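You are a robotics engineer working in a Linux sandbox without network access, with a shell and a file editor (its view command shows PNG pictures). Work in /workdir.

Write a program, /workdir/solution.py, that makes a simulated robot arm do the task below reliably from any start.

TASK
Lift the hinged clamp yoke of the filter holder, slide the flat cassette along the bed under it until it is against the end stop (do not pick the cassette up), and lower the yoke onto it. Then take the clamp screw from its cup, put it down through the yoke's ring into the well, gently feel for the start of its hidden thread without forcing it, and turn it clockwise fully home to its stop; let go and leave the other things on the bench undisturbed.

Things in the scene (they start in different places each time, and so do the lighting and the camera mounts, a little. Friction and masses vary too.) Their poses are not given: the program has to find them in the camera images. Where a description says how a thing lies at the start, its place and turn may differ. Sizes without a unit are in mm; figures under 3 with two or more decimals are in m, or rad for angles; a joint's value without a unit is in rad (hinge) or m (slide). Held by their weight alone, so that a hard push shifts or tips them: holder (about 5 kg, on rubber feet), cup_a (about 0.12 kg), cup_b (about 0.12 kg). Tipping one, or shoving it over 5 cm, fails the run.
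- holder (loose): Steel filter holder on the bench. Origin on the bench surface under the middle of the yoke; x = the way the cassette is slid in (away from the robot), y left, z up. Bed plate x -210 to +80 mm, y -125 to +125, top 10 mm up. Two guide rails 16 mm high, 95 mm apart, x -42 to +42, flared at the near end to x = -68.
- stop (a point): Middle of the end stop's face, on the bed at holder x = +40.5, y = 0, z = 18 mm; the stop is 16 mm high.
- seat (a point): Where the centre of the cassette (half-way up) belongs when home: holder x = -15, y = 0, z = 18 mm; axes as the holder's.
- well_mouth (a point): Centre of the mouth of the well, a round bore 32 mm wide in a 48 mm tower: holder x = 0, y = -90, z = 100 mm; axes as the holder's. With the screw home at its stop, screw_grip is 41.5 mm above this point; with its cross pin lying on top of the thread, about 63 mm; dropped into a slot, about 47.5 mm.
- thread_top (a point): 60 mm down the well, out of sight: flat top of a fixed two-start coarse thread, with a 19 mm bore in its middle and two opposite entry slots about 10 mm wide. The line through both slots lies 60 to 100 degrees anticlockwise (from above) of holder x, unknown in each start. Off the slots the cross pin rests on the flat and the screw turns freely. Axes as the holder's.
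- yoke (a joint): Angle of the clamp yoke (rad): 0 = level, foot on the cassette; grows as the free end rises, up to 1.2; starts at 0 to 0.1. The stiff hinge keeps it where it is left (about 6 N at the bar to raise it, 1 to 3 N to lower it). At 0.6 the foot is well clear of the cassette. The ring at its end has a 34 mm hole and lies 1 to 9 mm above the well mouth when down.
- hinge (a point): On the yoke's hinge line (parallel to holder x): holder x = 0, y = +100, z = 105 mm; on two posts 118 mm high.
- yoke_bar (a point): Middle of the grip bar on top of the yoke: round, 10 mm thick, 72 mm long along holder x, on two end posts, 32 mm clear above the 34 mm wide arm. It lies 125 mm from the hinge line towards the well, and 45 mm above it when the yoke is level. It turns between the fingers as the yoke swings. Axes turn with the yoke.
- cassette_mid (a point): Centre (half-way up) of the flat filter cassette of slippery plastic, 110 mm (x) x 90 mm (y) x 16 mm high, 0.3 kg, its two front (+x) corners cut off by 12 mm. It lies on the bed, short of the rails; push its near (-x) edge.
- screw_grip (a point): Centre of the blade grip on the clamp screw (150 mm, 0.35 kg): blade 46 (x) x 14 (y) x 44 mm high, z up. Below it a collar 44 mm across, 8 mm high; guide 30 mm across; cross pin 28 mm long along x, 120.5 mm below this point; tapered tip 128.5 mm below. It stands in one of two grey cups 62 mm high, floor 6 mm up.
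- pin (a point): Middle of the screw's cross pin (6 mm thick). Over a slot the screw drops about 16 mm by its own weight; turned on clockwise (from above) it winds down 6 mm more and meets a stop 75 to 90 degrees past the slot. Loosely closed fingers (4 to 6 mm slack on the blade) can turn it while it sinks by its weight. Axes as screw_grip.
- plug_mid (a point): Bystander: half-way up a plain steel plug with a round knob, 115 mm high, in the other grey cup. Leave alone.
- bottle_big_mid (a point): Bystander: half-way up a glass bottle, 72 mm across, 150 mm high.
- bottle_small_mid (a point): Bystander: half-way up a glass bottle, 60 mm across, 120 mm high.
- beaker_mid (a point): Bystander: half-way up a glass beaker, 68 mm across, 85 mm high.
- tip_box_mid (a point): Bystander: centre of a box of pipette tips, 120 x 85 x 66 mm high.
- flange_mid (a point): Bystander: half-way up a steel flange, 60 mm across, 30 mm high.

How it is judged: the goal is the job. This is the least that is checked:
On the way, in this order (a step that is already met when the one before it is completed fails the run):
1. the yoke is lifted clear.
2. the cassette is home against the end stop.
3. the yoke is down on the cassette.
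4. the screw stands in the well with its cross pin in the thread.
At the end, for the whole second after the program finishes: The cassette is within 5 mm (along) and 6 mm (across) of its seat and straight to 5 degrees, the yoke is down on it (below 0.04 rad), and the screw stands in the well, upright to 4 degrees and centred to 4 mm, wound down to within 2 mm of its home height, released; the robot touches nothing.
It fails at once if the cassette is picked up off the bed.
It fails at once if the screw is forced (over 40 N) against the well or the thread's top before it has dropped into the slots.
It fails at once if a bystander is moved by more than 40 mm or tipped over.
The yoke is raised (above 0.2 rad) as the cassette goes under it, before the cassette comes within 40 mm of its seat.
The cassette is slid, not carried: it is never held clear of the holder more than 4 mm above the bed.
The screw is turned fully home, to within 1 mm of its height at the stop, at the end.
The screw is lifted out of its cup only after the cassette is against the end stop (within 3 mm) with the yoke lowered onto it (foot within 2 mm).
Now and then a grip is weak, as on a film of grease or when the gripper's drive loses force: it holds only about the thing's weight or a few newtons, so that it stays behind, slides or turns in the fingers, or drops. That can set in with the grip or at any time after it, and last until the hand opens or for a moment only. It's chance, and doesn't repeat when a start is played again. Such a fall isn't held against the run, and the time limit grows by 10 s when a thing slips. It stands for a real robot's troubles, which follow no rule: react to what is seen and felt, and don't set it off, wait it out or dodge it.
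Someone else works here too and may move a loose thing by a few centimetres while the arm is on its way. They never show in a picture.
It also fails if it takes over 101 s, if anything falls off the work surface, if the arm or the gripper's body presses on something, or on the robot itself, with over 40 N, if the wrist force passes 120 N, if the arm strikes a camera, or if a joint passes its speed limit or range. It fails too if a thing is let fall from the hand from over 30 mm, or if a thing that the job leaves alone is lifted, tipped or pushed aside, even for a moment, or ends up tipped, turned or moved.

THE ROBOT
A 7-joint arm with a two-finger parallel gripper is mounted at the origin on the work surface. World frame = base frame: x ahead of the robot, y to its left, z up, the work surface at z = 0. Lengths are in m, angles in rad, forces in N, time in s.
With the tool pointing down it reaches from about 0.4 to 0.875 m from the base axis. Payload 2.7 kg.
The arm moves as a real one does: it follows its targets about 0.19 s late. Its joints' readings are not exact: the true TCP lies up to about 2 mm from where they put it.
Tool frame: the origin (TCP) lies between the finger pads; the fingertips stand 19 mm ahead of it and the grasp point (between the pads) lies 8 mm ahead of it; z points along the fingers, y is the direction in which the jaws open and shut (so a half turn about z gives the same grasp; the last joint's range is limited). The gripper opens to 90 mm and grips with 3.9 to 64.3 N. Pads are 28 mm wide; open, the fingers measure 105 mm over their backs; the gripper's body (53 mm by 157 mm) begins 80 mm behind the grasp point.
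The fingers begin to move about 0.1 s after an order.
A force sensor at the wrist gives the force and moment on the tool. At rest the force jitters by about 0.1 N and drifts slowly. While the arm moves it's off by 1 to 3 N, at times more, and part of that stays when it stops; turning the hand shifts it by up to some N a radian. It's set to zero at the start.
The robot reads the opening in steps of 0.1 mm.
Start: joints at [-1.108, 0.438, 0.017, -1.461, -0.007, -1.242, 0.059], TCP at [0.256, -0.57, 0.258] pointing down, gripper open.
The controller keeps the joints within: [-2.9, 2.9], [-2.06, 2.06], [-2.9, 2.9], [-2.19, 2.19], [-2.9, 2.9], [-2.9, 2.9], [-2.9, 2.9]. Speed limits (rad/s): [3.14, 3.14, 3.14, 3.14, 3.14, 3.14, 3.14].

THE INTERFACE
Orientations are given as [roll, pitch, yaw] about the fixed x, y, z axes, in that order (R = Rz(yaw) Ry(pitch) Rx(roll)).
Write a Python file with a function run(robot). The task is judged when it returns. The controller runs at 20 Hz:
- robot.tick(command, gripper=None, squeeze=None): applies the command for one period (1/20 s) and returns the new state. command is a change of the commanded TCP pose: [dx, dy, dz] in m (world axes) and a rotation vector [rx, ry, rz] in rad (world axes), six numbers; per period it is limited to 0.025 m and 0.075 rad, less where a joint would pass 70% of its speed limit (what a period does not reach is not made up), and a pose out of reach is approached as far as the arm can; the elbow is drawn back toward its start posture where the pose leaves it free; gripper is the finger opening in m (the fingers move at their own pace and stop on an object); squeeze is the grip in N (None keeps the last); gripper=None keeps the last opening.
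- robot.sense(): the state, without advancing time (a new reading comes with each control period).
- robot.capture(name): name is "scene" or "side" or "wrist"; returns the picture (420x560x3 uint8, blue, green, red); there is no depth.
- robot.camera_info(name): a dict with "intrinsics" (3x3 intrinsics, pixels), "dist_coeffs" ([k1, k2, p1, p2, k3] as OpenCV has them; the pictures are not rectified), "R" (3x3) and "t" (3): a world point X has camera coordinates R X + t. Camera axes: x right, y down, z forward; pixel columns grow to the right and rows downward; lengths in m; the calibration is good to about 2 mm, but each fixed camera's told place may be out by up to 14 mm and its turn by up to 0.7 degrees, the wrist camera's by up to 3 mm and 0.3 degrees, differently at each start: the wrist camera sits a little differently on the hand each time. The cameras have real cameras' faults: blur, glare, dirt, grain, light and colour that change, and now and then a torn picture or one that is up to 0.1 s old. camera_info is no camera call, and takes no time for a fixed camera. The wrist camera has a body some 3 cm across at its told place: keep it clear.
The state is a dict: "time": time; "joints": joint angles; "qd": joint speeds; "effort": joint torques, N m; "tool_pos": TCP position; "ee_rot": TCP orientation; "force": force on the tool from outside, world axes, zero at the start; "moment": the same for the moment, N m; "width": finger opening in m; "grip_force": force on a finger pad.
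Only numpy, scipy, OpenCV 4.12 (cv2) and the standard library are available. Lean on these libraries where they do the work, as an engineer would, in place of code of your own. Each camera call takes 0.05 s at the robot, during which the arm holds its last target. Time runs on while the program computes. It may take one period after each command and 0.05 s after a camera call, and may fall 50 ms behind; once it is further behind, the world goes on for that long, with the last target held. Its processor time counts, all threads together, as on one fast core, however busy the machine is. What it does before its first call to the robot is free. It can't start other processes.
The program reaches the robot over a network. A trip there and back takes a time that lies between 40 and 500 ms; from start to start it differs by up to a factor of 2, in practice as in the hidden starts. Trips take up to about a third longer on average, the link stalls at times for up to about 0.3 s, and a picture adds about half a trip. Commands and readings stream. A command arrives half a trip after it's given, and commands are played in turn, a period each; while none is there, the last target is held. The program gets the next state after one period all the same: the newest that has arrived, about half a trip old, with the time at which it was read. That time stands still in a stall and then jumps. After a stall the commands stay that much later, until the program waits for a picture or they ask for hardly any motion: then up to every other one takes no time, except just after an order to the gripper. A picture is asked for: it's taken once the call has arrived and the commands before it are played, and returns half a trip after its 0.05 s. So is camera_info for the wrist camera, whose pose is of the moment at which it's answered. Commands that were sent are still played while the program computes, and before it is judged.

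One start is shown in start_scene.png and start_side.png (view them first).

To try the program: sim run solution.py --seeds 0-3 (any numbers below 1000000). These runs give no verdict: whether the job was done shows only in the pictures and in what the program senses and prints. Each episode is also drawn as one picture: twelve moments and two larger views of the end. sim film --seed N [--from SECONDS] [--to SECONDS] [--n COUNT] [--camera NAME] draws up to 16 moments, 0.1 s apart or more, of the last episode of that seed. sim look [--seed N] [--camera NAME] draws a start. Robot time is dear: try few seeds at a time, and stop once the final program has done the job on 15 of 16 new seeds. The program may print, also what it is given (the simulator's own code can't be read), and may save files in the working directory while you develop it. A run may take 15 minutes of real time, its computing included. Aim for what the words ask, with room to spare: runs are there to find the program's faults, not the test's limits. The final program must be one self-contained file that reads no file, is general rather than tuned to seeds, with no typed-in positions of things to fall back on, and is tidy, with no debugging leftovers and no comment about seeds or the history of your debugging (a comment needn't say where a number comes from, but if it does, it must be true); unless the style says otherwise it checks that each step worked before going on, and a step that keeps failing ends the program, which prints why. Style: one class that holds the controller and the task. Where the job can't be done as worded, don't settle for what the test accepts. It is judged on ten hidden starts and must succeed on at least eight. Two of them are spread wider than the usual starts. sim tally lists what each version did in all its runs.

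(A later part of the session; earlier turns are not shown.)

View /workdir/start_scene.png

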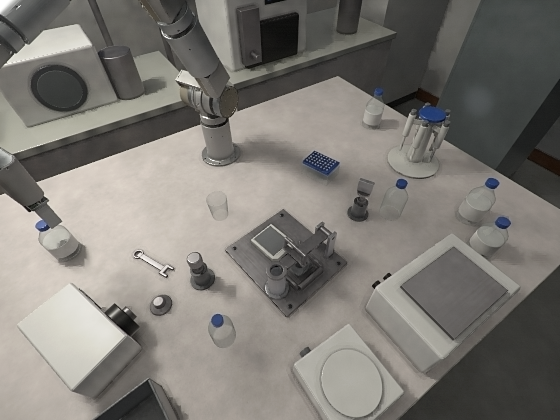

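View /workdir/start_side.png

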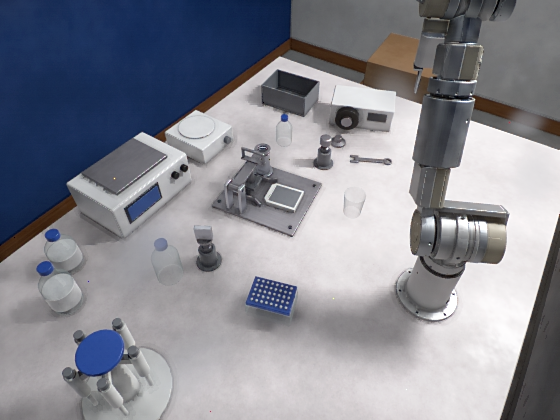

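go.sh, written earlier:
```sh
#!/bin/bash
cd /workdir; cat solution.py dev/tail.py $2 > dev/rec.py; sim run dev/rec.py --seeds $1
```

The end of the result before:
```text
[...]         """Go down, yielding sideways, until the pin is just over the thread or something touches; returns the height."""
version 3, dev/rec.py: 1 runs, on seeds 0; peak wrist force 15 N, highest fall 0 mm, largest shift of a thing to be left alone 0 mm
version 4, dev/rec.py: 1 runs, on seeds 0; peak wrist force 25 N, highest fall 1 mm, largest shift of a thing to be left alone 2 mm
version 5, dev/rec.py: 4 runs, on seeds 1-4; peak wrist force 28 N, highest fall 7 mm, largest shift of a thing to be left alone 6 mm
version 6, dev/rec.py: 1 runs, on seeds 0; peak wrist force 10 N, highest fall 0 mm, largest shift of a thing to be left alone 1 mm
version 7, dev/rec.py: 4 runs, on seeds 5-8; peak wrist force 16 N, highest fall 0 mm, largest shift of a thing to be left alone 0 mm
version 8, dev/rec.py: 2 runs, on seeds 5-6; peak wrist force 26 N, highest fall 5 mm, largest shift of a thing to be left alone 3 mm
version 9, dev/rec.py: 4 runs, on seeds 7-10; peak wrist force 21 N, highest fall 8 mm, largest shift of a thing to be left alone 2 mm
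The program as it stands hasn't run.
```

```bash
cd /workdir && export OPENBLAS_NUM_THREADS=1; cat > dev/t4.py <<'E'
from rv import *
for n in map(int,sys.argv[1:]):
    R=load(n);V=R['views']
    i=[k for k,r in enumerate(V) if abs(r['state']['width']-.0138)<.001][0]
    def cup(r):
        F=[p for p,_,_ in r['fits'] if p[0][0]=='CUP' and p[-1][0]=='SCREW']; return F[0][0][1][:2,3] if F else None
    c=cup(V[i-1]); out=[]
    for k in [i]+list(range(i+1,len(V))):
        v=mk(V[k]); 
        if k==i: v=hiding(v,[(SCREW,v.tool@pose(z=.003,roll=np.pi))])
        sc=lambda x:[(CUP,pose(*x))]
        x=best(v,sc,[c],grid(*[span(.012,.001)]*2),slack=1); x,s=refine(v,sc,x,(.005,.005),(2,1.5))
        if s[0]>.45: out.append(((v.tool[:2,:2].T if k==i else tool0)@(x-c)*1000).round(1))
        if k==i: tool0=v.tool[:2,:2].T
    t0,t1=V[i-1]['state']['time'],V[i]['state']['time']
    S=[(q,s) for q,o,s in R['log'] if t0<s['time']<t1]; z=np.mean([s['force'] for q,s in S[:5]],0)
    F=np.array([s['force']-z for q,s in S]); g=[(q,s) for q,s in S if s['grip_force']>20][0]
    print(n,'cup shift (tool frame)',out[:3],'Fxy max %.1f Fz %.1f..%.1f'%(np.linalg.norm(F[:,:2],axis=1).max(),F[:,2].min(),F[:,2].max()),'err at close',(tool0@(g[1]['tool_pos']-g[0][:3])[:2]*1000).round(1))
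E
python3 dev/t4.py 1 2 3 4 5 6 11 12 13 14 15 16; python3 dev/rv.py 3 t 42 45 2
```

```text
1 cup shift (tool frame) [array([-0. , -1.5]), array([-0.1, -0.6])] Fxy max 2.7 Fz -5.1..4.0 err at close [-0.1 -0.8]
2 cup shift (tool frame) [array([-1.7,  3.4]), array([0.5, 4.5])] Fxy max 4.2 Fz -5.6..2.6 err at close [0.2 0.2]
3 cup shift (tool frame) [array([-1.5, -2.3]), array([-2.9, -1.8]), array([-2.9, -2.5])] Fxy max 2.9 Fz -6.0..5.9 err at close [0.  0.2]
4 cup shift (tool frame) [array([-3.4, -4.4]), array([-2.9, -2.7]), array([-2.3, -3.5])] Fxy max 2.8 Fz -5.9..0.5 err at close [1.1 0. ]
5 cup shift (tool frame) [array([-0.4, -2.1]), array([-1.5, -1.4])] Fxy max 1.9 Fz -5.6..3.0 err at close [ 0.3 -1.1]
6 cup shift (tool frame) [array([0.2, 0. ]), array([0.2, 0.3]), array([0.2, 0.3])] Fxy max 1.4 Fz -4.7..3.4 err at close [-0.1 -1.7]
11 cup shift (tool frame) [array([ 0.4, -0.8])] Fxy max 2.7 Fz -5.5..3.7 err at close [-0.7  0.6]
12 cup shift (tool frame) [array([-0.9,  2.2])] Fxy max 3.0 Fz -5.7..3.0 err at close [-0.3 -0.1]
13 cup shift (tool frame) [array([-1.6, -1.5]), array([-1.6, -0.6]), array([-1.9, -0.4])] Fxy max 2.4 Fz -6.6..5.9 err at close [-0.1  0.4]
14 cup shift (tool frame) [array([-1.3,  2.1])] Fxy max 2.4 Fz -5.2..0.6 err at close [ 1.  -1.2]
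15 cup shift (tool frame) [array([-0.6,  1.5]), array([-1.4,  4.4])] Fxy max 2.9 Fz -6.1..5.3 err at close [-0.9 -0.2]
16 cup shift (tool frame) [array([-1.3, -2.1])] Fxy max 4.5 Fz -5.9..14.0 err at close [-0.1  0.3]
42.02 cmd [ 390.3 -224.4  182.6] 28.8 err [-0.2 -0.6 14.6] F [-0.2  1.1  0.5] M [0.03 0.01 0.02] w 50.0 g 0.0 q4 -1.95 q7 -1.01
42.13 cmd [ 390.3 -224.3  174.6] 28.8 err [ 0.2 -0.8 20.8] F [-0.2  0.7  1. ] M [ 0.01 -0.01  0.01] w 50.0 g 0.0 q4 -1.95 q7 -1.01
42.21 cmd [ 390.3 -224.3  166.6] 28.8 err [ 0.2 -0.9 25.4] F [0.  0.6 0.8] M [ 0.01 -0.01  0.01] w 50.0 g 0.0 q4 -1.96 q7 -1.01
42.33 cmd [ 390.3 -224.3  158.6] 28.8 err [-0. -1. 25.] F [0.8 0.8 0.5] M [ 0.   -0.    0.01] w 50.0 g 0.0 q4 -1.97 q7 -1.00
42.42 cmd [ 390.3 -224.3  150.6] 28.8 err [-0.  -0.6 25.9] F [-0.1  1.   0.3] M [ 0.01 -0.01  0.01] w 50.0 g 0.0 q4 -1.98 q7 -1.00
42.52 cmd [ 390.3 -224.3  142.9] 28.8 err [ 0.  -0.5 25.7] F [0.7 1.1 0.2] M [ 0.01 -0.    0.01] w 50.0 g 0.0 q4 -1.99 q7 -1.01
42.62 cmd [ 390.3 -224.3  137.9] 28.8 err [ 0.1 -0.5 22.8] F [0.2 0.7 0.4] M [ 0.02 -0.01  0.02] w 50.0 g 0.0 q4 -1.99 q7 -1.01
42.72 cmd [ 390.3 -224.3  136.8] 28.8 err [ 0.1 -0.4 16.6] F [0.2 0.7 0.6] M [ 0.01 -0.    0.01] w 50.0 g 0.0 q4 -2.00 q7 -1.01
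42.83 cmd [ 390.3 -224.3  136.8] 28.8 err [-0.  -0.4  8.8] F [ 0.1  0.5 -0.3] M [ 0.02 -0.    0.01] w 50.0 g 0.0 q4 -2.01 q7 -1.01
42.93 cmd [ 390.3 -224.3  136.8] 28.8 err [-0.2 -0.3  3.7] F [ 0.   0.8 -0.3] M [ 0.02 -0.01  0.02] w 50.0 g 0.0 q4 -2.02 q7 -1.02
43.02 cmd [ 390.3 -224.3  136.8] 28.8 err [-0.1 -0.3  1.9] F [-0.1  0.7  0.3] M [ 0.01 -0.    0.01] w 50.0 g 0.0 q4 -2.02 q7 -1.02
43.12 cmd [ 390.3 -224.3  136.8] 28.8 err [ 0.1 -0.4  1.4] F [-0.1  0.8  0.1] M [ 0.01 -0.01  0.01] w 50.0 g 0.0 q4 -2.02 q7 -1.02
43.23 cmd [ 390.3 -224.3  136.8] 28.8 err [ 0.2 -0.4  1.2] F [-0.2  1.1  0.2] M [ 0.02 -0.    0.02] w 46.0 g 0.0 q4 -2.02 q7 -1.02
43.33 cmd [ 390.3 -224.3  136.8] 28.8 err [ 0.2 -0.4  1.1] F [-0.   1.   0.3] M [ 0.01 -0.    0.01] w 34.1 g 0.0 q4 -2.02 q7 -1.02
43.41 cmd [ 390.3 -224.3  136.8] 28.8 err [ 0.2 -0.4  1. ] F [-0.   0.9  0.3] M [ 0.02 -0.    0.02] w 25.2 g 0.0 q4 -2.02 q7 -1.02
43.52 cmd [ 390.3 -224.3  136.8] 28.8 err [ 0.1 -0.1  0.9] F [-1.1  2.8  2.7] M [0.48 0.31 0.  ] w 13.8 g 49.8 q4 -2.02 q7 -1.02
43.62 cmd [ 390.3 -224.3  136.8] 28.8 err [ 0.2 -0.1  0.9] F [-1.2  2.5  4.7] M [0.41 0.33 0.  ] w 13.8 g 49.8 q4 -2.02 q7 -1.02
43.72 cmd [ 390.3 -224.3  137.4] 28.8 err [ 0.1 -0.1  0.3] F [-1.2  2.6  5.2] M [ 0.43  0.37 -0.01] w 13.8 g 49.8 q4 -2.02 q7 -1.02
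43.83 cmd [ 390.3 -224.3  141.1] 28.8 err [ 0.2 -0.1 -3.5] F [-1.4  2.5  5.9] M [ 0.45  0.42 -0.  ] w 13.8 g 49.8 q4 -2.02 q7 -1.02
43.92 cmd [ 390.3 -224.3  149.4] 28.8 err [  0.2  -0.1 -11.7] F [-1.4  2.6  6.4] M [ 0.45  0.45 -0.01] w 13.8 g 49.8 q4 -2.02 q7 -1.02
44.02 cmd [ 390.3 -224.3  160.8] 28.8 err [  0.2  -0.1 -23.1] F [-1.6  2.6  6.6] M [ 0.44  0.47 -0.  ] w 13.8 g 49.8 q4 -2.02 q7 -1.02
44.10 cmd [ 390.3 -224.3  172.8] 28.8 err [ -0.1   0.  -35. ] F [ 2.4 -0.7 -0.4] M [-0.37 -0.66  0.01] w 13.8 g 49.8 q4 -2.02 q7 -1.02
44.23 cmd [ 390.3 -224.3  184.8] 28.8 err [ -4.2   2.6 -41.8] F [-0.9  1.1 -5.4] M [0.03 0.02 0.01] w 13.8 g 49.8 q4 -2.01 q7 -1.01
44.33 cmd [ 390.3 -224.3  196.4] 28.8 err [ -2.7   1.  -41.4] F [ 0.2  0.8 -4.1] M [-0.01 -0.03  0.01] w 13.8 g 49.8 q4 -2.00 q7 -1.01
44.42 cmd [ 390.3 -224.3  205.6] 28.8 err [ -1.3  -0.3 -38.1] F [-0.2  0.9 -3.9] M [-0.03  0.14  0.02] w 13.8 g 49.8 q4 -1.99 q7 -1.00
44.52 cmd [ 390.3 -224.3  210.5] 28.8 err [ -0.6  -0.5 -29. ] F [-0.3  0.5 -4.3] M [-0.02  0.16  0.  ] w 13.8 g 49.8 q4 -1.97 q7 -1.00
44.62 cmd [ 390.3 -224.3  211.7] 28.8 err [  0.3  -0.5 -18.2] F [ 0.7  0.8 -3.4] M [ 0.01 -0.02  0.01] w 13.8 g 49.8 q4 -1.96 q7 -1.00
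44.73 cmd [ 390.3 -224.3  211.8] 28.8 err [ 0.6 -0.6 -8.3] F [ 0.2  0.8 -3.5] M [ 0.01 -0.01  0.01] w 13.8 g 49.8 q4 -1.95 q7 -0.99
44.83 cmd [ 390.3 -224.3  211.8] 28.8 err [ 0.3 -0.8 -2.9] F [ 0.4  0.5 -3.7] M [ 0.   -0.    0.01] w 13.8 g 49.8 q4 -1.94 q7 -0.99
44.92 cmd [ 390.3 -224.3  211.8] 28.8 err [-0.1 -0.8 -0.6] F [ 0.1  0.4 -3.8] M [ 0.   -0.01  0.01] w 13.8 g 49.8 q4 -1.94 q7 -0.99
```

```bash
cd /workdir && export OPENBLAS_NUM_THREADS=1; python3 - <<'E'
import sys; sys.path.insert(0,'dev')
from ed import *
rep('''cylinder(0, -90, 34, 10, 16, **TOP), cylinder(0, -90, 16''','''cylinder(0, -90, 34, 10, 16, **TOP),
             cylinder(0, -90, 16''')
rep("Go down, yielding sideways, until the pin is just over the thread or something touches; returns the height.","Sink, yielding sideways, until the pin is just over the thread or something touches; returns the height.")
rep('''"""The hand in line with the blade of the screw in its cup, this high over its place for the grasp."""
        grip = screw_scene(x)[1][1][:3, 3]
''','''"""The hand on the cup's axis and in line with the blade, this high over its place for the grasp."""
        grip = x[:3] + (0, 0, CUP_FLOOR + SCREW_TIP)
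''')
rep('''            if self.holding(BLADE) and self.move(grasp + shift(z=0.045), speed=0.12, guard=15.0):
''','''            # Slowly at first, as the arm swerves on starting and would drag the cup by the screw's guide.
            if (self.holding(BLADE) and self.move(grasp + shift(z=0.011), speed=0.014, ramp=0.15, guard=15.0)
                    and self.move(grasp + shift(z=0.045), speed=0.09, guard=15.0)):
''')
rep("if support > 0.4 else None","if support > 0.33 else None")
save()
E
cat > dev/injbase.py <<'E'
def inject(task, rule):
    real = task.robot
    class P:
        def __getattr__(s, n): return getattr(real, n)
        def tick(s, c, gripper=None, squeeze=None):
            import inspect
            f = inspect.currentframe(); names = []
            while f: names.append(f.f_code.co_name); f = f.f_back
            return real.tick(c, gripper=rule(gripper, names), squeeze=squeeze)
    task.robot = P()
E
cat dev/injbase.py > dev/inj1.py; cat >> dev/inj1.py <<'E'
def DEV(task):
    S = dict(bar=0, stay=0, drop=0)
    def rule(g, names):
        if 'swing_yoke' in names and 'lift_yoke' in names and S['bar'] < 2 and task.q[2] > 0.18: S['bar'] = 1; return 0.0125
        if S['bar'] == 1: S['bar'] = 2
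        if 'pick_screw' in names and g == 0 and S['stay'] < 2: S['stay'] = 1; return 0.0155 if task.state['tool_pos'][2] < 0.177 else 0.0
        if S['stay'] == 1: S['stay'] = 2
        if 'lower_screw' in names and task.state['tool_pos'][2] < 0.215 and S['drop'] < 6: S['drop'] += 1; return 0.017
        return g
    inject(task, rule)
E
cat dev/injbase.py > dev/inj2.py; cat >> dev/inj2.py <<'E'
def DEV(task):
    S = dict(cup=0, slide=0, picks=0, last=False)
    def rule(g, names):
        now = 'insert_screw' in names
        S['picks'] += now and not S['last']; S['last'] = now
        if now and S['picks'] == 1 and S['cup'] < 8: S['cup'] += 1; return 0.017
        if now and S['picks'] == 2 and task.q[2] > 0.3 and S['slide'] < 1: S['slide'] += 1; return 0.0148
        return g
    inject(task, rule)
E
dev/go.sh 11 dev/inj1.py | grep -v ' cup '; dev/go.sh 12 dev/inj2.py | grep -v ' cup '
```

```text
seed 11: ran (77.38 s, 2.52 s of it while the program computed)
  peaks (forces smoothed over 0.04 s; joint_speed as a share of its limit): {'wrist_N': 27.98, 'joint_speed': 0.45}
  printed:
      3.7 s  bed [ 0.626 -0.046 -0.163] 0.57
      6.1 s  holder [ 0.6274 -0.0475  0.0001 -0.1701  0.0269 -0.1439 -0.0063  0.0259] [0.62 0.6  0.71]
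      8.4 s  holder [ 0.6278 -0.0464  0.0003 -0.1709  0.0212 -0.1441 -0.0065  0.0263] [0.6  0.6  0.61]
     12.3 s  swing_yoke -> False F [-0.7 -6.6  5. ] yaw 0
     14.6 s  holder [ 0.6277 -0.0483  0.0006 -0.1723  0.957  -0.1442 -0.0063  0.0278] [0.64 0.59 0.69]
     14.6 s  the yoke is up
     18.7 s  holder [ 0.6295 -0.046   0.0003 -0.1686  0.957  -0.1438 -0.0051  0.024 ] [0.61 0.37 0.88]
     24.4 s  push_along -> True F [-6.5  1.3  3.4] yaw 166
     25.3 s  holder [ 0.6287 -0.0449  0.0013 -0.1681  0.957  -0.0147 -0.002  -0.0135] [0.61 0.   0.63]
     28.6 s  the cassette is home
     30.6 s  holder [ 0.6277 -0.0476  0.0013 -0.1705  0.956  -0.0152 -0.0019 -0.0163] [0.61 0.51 0.75]
     35.9 s  swing_yoke -> True F [ 0.2 -0.2 13.5] yaw 0
     38.5 s  holder [ 0.628  -0.0475  0.0004 -0.1702  0.013  -0.0153 -0.0017 -0.0151] [0.6  0.61 0.75]
     38.5 s  the yoke is down
     47.6 s  no firm hold of the screw; trying again
     55.8 s  held [-0.0003  0.0003  0.004 ] pitch 0.004 False
     59.1 s  held [-0.001   0.0004  0.0048] pitch 0.008 False
     59.1 s  holder [ 0.6299 -0.0454 -0.0004 -0.1717  0.     -0.0151 -0.0018 -0.0134] [0.63 0.59 0.82]
     60.3 s  held [-0.0001  0.0004  0.0037] pitch 0.001 False
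     60.3 s  holder [ 0.6284 -0.0452 -0.0009 -0.1718  0.0001 -0.0151 -0.0016 -0.0119] [0.62 0.59 0.86]
     63.2 s  lower_screw -> 0.08600000000000009 F [-0.2  0.2  0.4] yaw 118
     63.2 s  the screw has left the hand
     64.9 s  holder [ 0.6289 -0.0449 -0.001  -0.1698  0.0001 -0.0153 -0.0018 -0.0135] [0.64 0.48 0.86]
     64.9 s  inwell 0.0476 -72 0.51
     67.8 s  the screw is in the well
     73.7 s  turn_screw -> True F [ 0.2 -0.3 -3.6] yaw -1
     75.8 s  holder [ 0.6277 -0.0462 -0.0003 -0.1709  0.0001 -0.0151 -0.0018 -0.0134] [0.6  0.44 0.76]
     75.8 s  inwell 0.0399 11 0.60
     75.8 s  the screw is home
    record 17 cpu 5.3
seed 11 drawn, picture: /workdir/pics/film_20_11.png
1 run
seed 12: ran (77.73 s, 3.0 s of it while the program computed)
  peaks (forces smoothed over 0.04 s; joint_speed as a share of its limit): {'wrist_N': 28.55, 'joint_speed': 0.44}
  printed:
      4.0 s  bed [ 0.599  0.097 -0.117] 0.65
      6.7 s  holder [ 0.601   0.0985  0.     -0.1172  0.0498 -0.1287 -0.0062  0.0728] [0.62 0.63 0.76]
      9.0 s  holder [ 0.6021  0.0981  0.0004 -0.112   0.0539 -0.1296 -0.0055  0.0676] [0.61 0.55 0.68]
     12.9 s  swing_yoke -> False F [-2.2 -6.9  3. ] yaw 0
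     15.5 s  holder [ 0.6014  0.0976  0.0005 -0.1184  0.9748 -0.1288 -0.0061  0.0724] [0.64 0.54 0.79]
     15.5 s  the yoke is up
     20.0 s  holder [ 0.6028  0.0976  0.0005 -0.1149  0.975  -0.1292 -0.0058  0.07  ] [0.65 0.35 0.88]
     25.5 s  push_along -> True F [-6.5  1.4  3. ] yaw 180
     26.5 s  holder [ 0.6015  0.0988  0.0007 -0.1151  0.975  -0.0154 -0.0001  0.0432] [0.63 0.   0.63]
     27.4 s  push_along -> True F [-6.8  3.2 -0.7] yaw 180
     28.5 s  holder [ 0.6018  0.0983  0.0004 -0.1156  0.975  -0.014   0.0024  0.0034] [0.65 0.   0.61]
     32.0 s  the cassette is home
     34.4 s  holder [ 0.6008  0.0979  0.0005 -0.1184  0.9712 -0.0142  0.0015  0.0004] [0.64 0.41 0.76]
     39.8 s  swing_yoke -> True F [-2.5 -3.2 14.7] yaw 0
     42.7 s  holder [ 0.6015  0.098   0.     -0.1168  0.0127 -0.0146  0.0018  0.0019] [0.64 0.67 0.84]
     42.7 s  the yoke is down
     52.4 s  held [-0.0014 -0.0001  0.004 ] pitch 0.007 False
     56.0 s  the screw has left the hand
     58.3 s  holder [ 0.6017  0.0989  0.0002 -0.1171  0.0001 -0.0153  0.0016  0.0005] [0.63 0.63 0.84]
     58.3 s  inwell 0.0625 -78 0.22
     76.2 s  stopped: cannot get a firm hold of the screw
    record 18 cpu 5.8
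seed 12 drawn, picture: /workdir/pics/film_21_12.png
1 run
```

```bash
cd /workdir && export OPENBLAS_NUM_THREADS=1; python3 - <<'E'
import sys; sys.path.insert(0,'dev')
from rv import *
R=load(18)
for t,n in R['notes']:
    if t>42: print(round(t,1),n)
trace(R,52,54,3); trace(R,62.5,66,3)
E
python3 dev/rv.py 18 12 13 14 16 17 18
```

View /workdir/pics/a.png

```text
42.7 holder [ 0.6015  0.098   0.     -0.1168  0.0127 -0.0146  0.0018  0.0019] [0.64 0.67 0.84]
42.7 the yoke is down
45.8 cup [ 0.415 -0.357  0.     0.001  0.     0.254] 0.69 0.62 0.29 merit 1.02
48.0 cup [ 0.416 -0.357  0.     0.    -0.004  0.278] 0.64 0.61 0.33 merit 0.92
52.4 held [-0.0014 -0.0001  0.004 ] pitch 0.007 False
56.0 the screw has left the hand
58.3 holder [ 0.6017  0.0989  0.0002 -0.1171  0.0001 -0.0153  0.0016  0.0005] [0.63 0.63 0.84]
58.3 inwell 0.0625 -78 0.22
61.3 cup [ 0.408 -0.35   0.    -0.    -0.001  0.201] 0.36 0.54 0.32 merit 0.58
63.1 cup [ 0.414 -0.356  0.     0.004  0.001  1.1  ] 0.64 0.26 0.31 merit 0.59
63.8 cup [ 0.414 -0.356  0.    -0.    -0.    -0.115] 0.63 0.29 0.31 merit 0.62
65.3 cup [ 0.409 -0.351  0.    -0.001 -0.002  0.226] 0.34 0.50 0.32 merit 0.52
66.9 cup [ 0.414 -0.356  0.    -0.001  0.001  1.867] 0.64 0.24 0.31 merit 0.56
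67.5 cup [ 0.414 -0.356  0.    -0.002  0.001  1.724] 0.63 0.26 0.29 merit 0.59
69.3 cup [ 0.409 -0.35  -0.     0.001 -0.003  0.222] 0.32 0.47 0.37 merit 0.42
71.1 cup [ 0.414 -0.356  0.    -0.004 -0.001  1.7  ] 0.65 0.27 0.30 merit 0.62
71.8 cup [ 0.414 -0.356  0.    -0.003  0.002  1.058] 0.65 0.25 0.27 merit 0.64
73.4 cup [ 0.413 -0.356  0.    -0.001 -0.003 -0.11 ] 0.68 0.30 0.28 merit 0.70
75.6 cup [ 0.413 -0.356  0.     0.004  0.003  0.279] 0.65 0.30 0.39 merit 0.57
76.2 cup [ 0.414 -0.356  0.     0.004  0.004  0.273] 0.65 0.33 0.37 merit 0.61
76.2 stopped: cannot get a firm hold of the screw
52.00 cmd [ 415.7 -357.   182.7] 15.9 err [ 0.1 -0.4 -1. ] F [-0.8  0.1 -3.4] M [-0.    0.14  0.01] w 13.8 g 50.0 q4 -1.75 q7 -0.95
52.14 cmd [ 415.7 -357.   182.7] 15.9 err [-0.  -0.2  0.2] F [-0.5 -0.  -3.7] M [-0.02  0.07  0.01] w 13.8 g 50.0 q4 -1.75 q7 -0.95
52.61 cmd [ 415.7 -357.   186. ] 15.9 err [-0.  -0.2 -2.7] F [-0.4  0.3 -3.6] M [0.   0.04 0.01] w 13.8 g 50.0 q4 -1.75 q7 -0.95
52.77 cmd [ 415.7 -357.   206.2] 15.9 err [  0.   -0.2 -22.6] F [-0.2  0.2  0.2] M [-0.02 -0.02  0.02] w 15.1 g 0.0 q4 -1.75 q7 -0.95
52.92 cmd [ 415.8 -356.9  246.9] 16.0 err [  0.1  -0.3 -60.4] F [-0.5 -0.2 -0.5] M [ 0.03 -0.03  0.01] w 17.0 g 0.0 q4 -1.75 q7 -0.95
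53.07 cmd [ 418.2 -352.   289.2] 17.3 err [ -2.9  -5.  -88.7] F [ 0.2  0.3 -0.8] M [ 0.   -0.01  0.01] w 17.0 g 0.0 q4 -1.73 q7 -0.95
53.22 cmd [ 428.7 -329.7  312.6] 23.0 err [-13.  -27.4 -79.8] F [-0.8 -0.5 -1. ] M [ 0.02 -0.02  0.01] w 12.2 g 0.0 q4 -1.69 q7 -0.95
53.38 cmd [ 447.3 -290.8  317.4] 33.1 err [-29.7 -64.  -42.3] F [-1.2  0.3  0.2] M [-0.02 -0.02  0.02] w 0.7 g 0.0 q4 -1.64 q7 -0.95
53.52 cmd [ 467.9 -247.5  317.5] 44.4 err [-44.3 -94.2 -14.6] F [-1.2 -0.9  2. ] M [-0.05  0.02  0.01] w 0.4 g 0.0 q4 -1.61 q7 -0.99
53.64 cmd [ 488.5 -204.2  317.5] 55.7 err [ -51.7 -112.6   -2.2] F [-1.5 -0.7  0.6] M [-0.    0.03  0.01] w 0.4 g 0.0 q4 -1.60 q7 -1.04
53.82 cmd [ 509.2 -160.9  317.5] 66.9 err [ -47.3 -110.3    4.9] F [-0.1 -0.2  0.5] M [ 0.02  0.02 -0.  ] w 0.4 g 0.0 q4 -1.61 q7 -1.14
53.97 cmd [ 529.8 -117.5  317.5] 78.2 err [ -47.2 -110.7    5.5] F [-0.2 -0.7  0.2] M [ 0.02 -0.01  0.02] w 0.4 g 0.0 q4 -1.63 q7 -1.24
62.58 cmd [ 407.8 -349.8  197.5] 11.5 err [0.4 0.4 1.8] F [ 0.   0.4 -0.1] M [-0. -0. -0.] w 50.0 g 0.0 q4 -1.73 q7 -0.93
62.69 cmd [ 407.8 -349.8  197.5] 11.5 err [0.7 0.9 0.8] F [-0.2  0.1  0.2] M [ 0.01 -0.01  0.  ] w 50.0 g 0.0 q4 -1.74 q7 -0.92
63.25 cmd [ 407.8 -349.7  197.2] 11.5 err [-0.2  0.2 -1.5] F [-0.4  0.1 -0. ] M [ 0.   -0.03  0.02] w 50.0 g 0.0 q4 -1.74 q7 -0.91
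63.42 cmd [ 407.8 -349.7  197.2] 11.5 err [-0.2  0.1 -0.4] F [-0.2 -0.1  0.5] M [ 0.03 -0.03  0.01] w 50.0 g 0.0 q4 -1.74 q7 -0.91
63.92 cmd [ 407.7 -349.7  197.7] 11.5 err [ 0.1 -0.1  0.4] F [-0.1  0.   0.3] M [ 0.02 -0.01  0.01] w 50.0 g 0.0 q4 -1.74 q7 -0.91
64.07 cmd [ 407.7 -349.7  210.1] 11.5 err [  0.1  -0.2 -12. ] F [-0.2 -0.   0.4] M [ 0.02 -0.01  0.01] w 50.0 g 0.0 q4 -1.74 q7 -0.91
64.22 cmd [ 404.1 -350.4  245.5] 11.5 err [  3.8   0.4 -46.8] F [-0.1  0.   0.2] M [ 0.01 -0.01  0.  ] w 50.0 g 0.0 q4 -1.74 q7 -0.91
64.38 cmd [ 393.4 -352.7  269.4] 11.5 err [ 11.2   5.  -59.6] F [ 0.9  0.3 -0.9] M [ 0.03 -0.01  0.  ] w 50.0 g 0.0 q4 -1.73 q7 -0.90
64.53 cmd [ 388.3 -353.7  272.5] 11.5 err [ 13.9   4.1 -33. ] F [0.9 0.3 0.5] M [ 0.02 -0.05  0.01] w 50.0 g 0.0 q4 -1.70 q7 -0.90
64.67 cmd [ 388.2 -353.8  272.5] 11.5 err [  6.7   1.9 -10.9] F [-0.3  0.3  1.6] M [0.   0.01 0.01] w 50.0 g 0.0 q4 -1.68 q7 -0.91
64.82 cmd [ 388.2 -353.8  272.5] 11.5 err [ 1.4  0.6 -2.4] F [-0.7  0.2  0.8] M [0.01 0.   0.01] w 50.0 g 0.0 q4 -1.68 q7 -0.91
64.97 cmd [ 388.2 -353.8  272.5] 11.5 err [ 0.1  0.3 -0.6] F [-0.5  0.1  0.4] M [ 0.01 -0.03  0.02] w 50.0 g 0.0 q4 -1.68 q7 -0.91
65.47 cmd [ 388.6 -353.7  271.4] 11.6 err [-0.2 -0.2  2. ] F [-0.5 -0.1  0.2] M [ 0.02 -0.03  0.03] w 50.0 g 0.0 q4 -1.68 q7 -0.91
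65.62 cmd [ 392.6 -353.2  256.7] 11.8 err [-4.2 -0.8 16.8] F [-0.4 -0.   0.3] M [ 0.02 -0.02  0.02] w 50.0 g 0.0 q4 -1.68 q7 -0.91
65.78 cmd [ 401.1 -352.   225.5] 12.4 err [-11.9  -1.9  47.8] F [-1.1  0.6  0.4] M [0.06 0.03 0.02] w 50.0 g 0.0 q4 -1.68 q7 -0.91
65.94 cmd [ 407.3 -351.1  202.6] 12.8 err [-12.7  -3.5  58.6] F [-0.5 -0.2  1.5] M [ 0.01 -0.01  0.02] w 50.0 g 0.0 q4 -1.69 q7 -0.91
```

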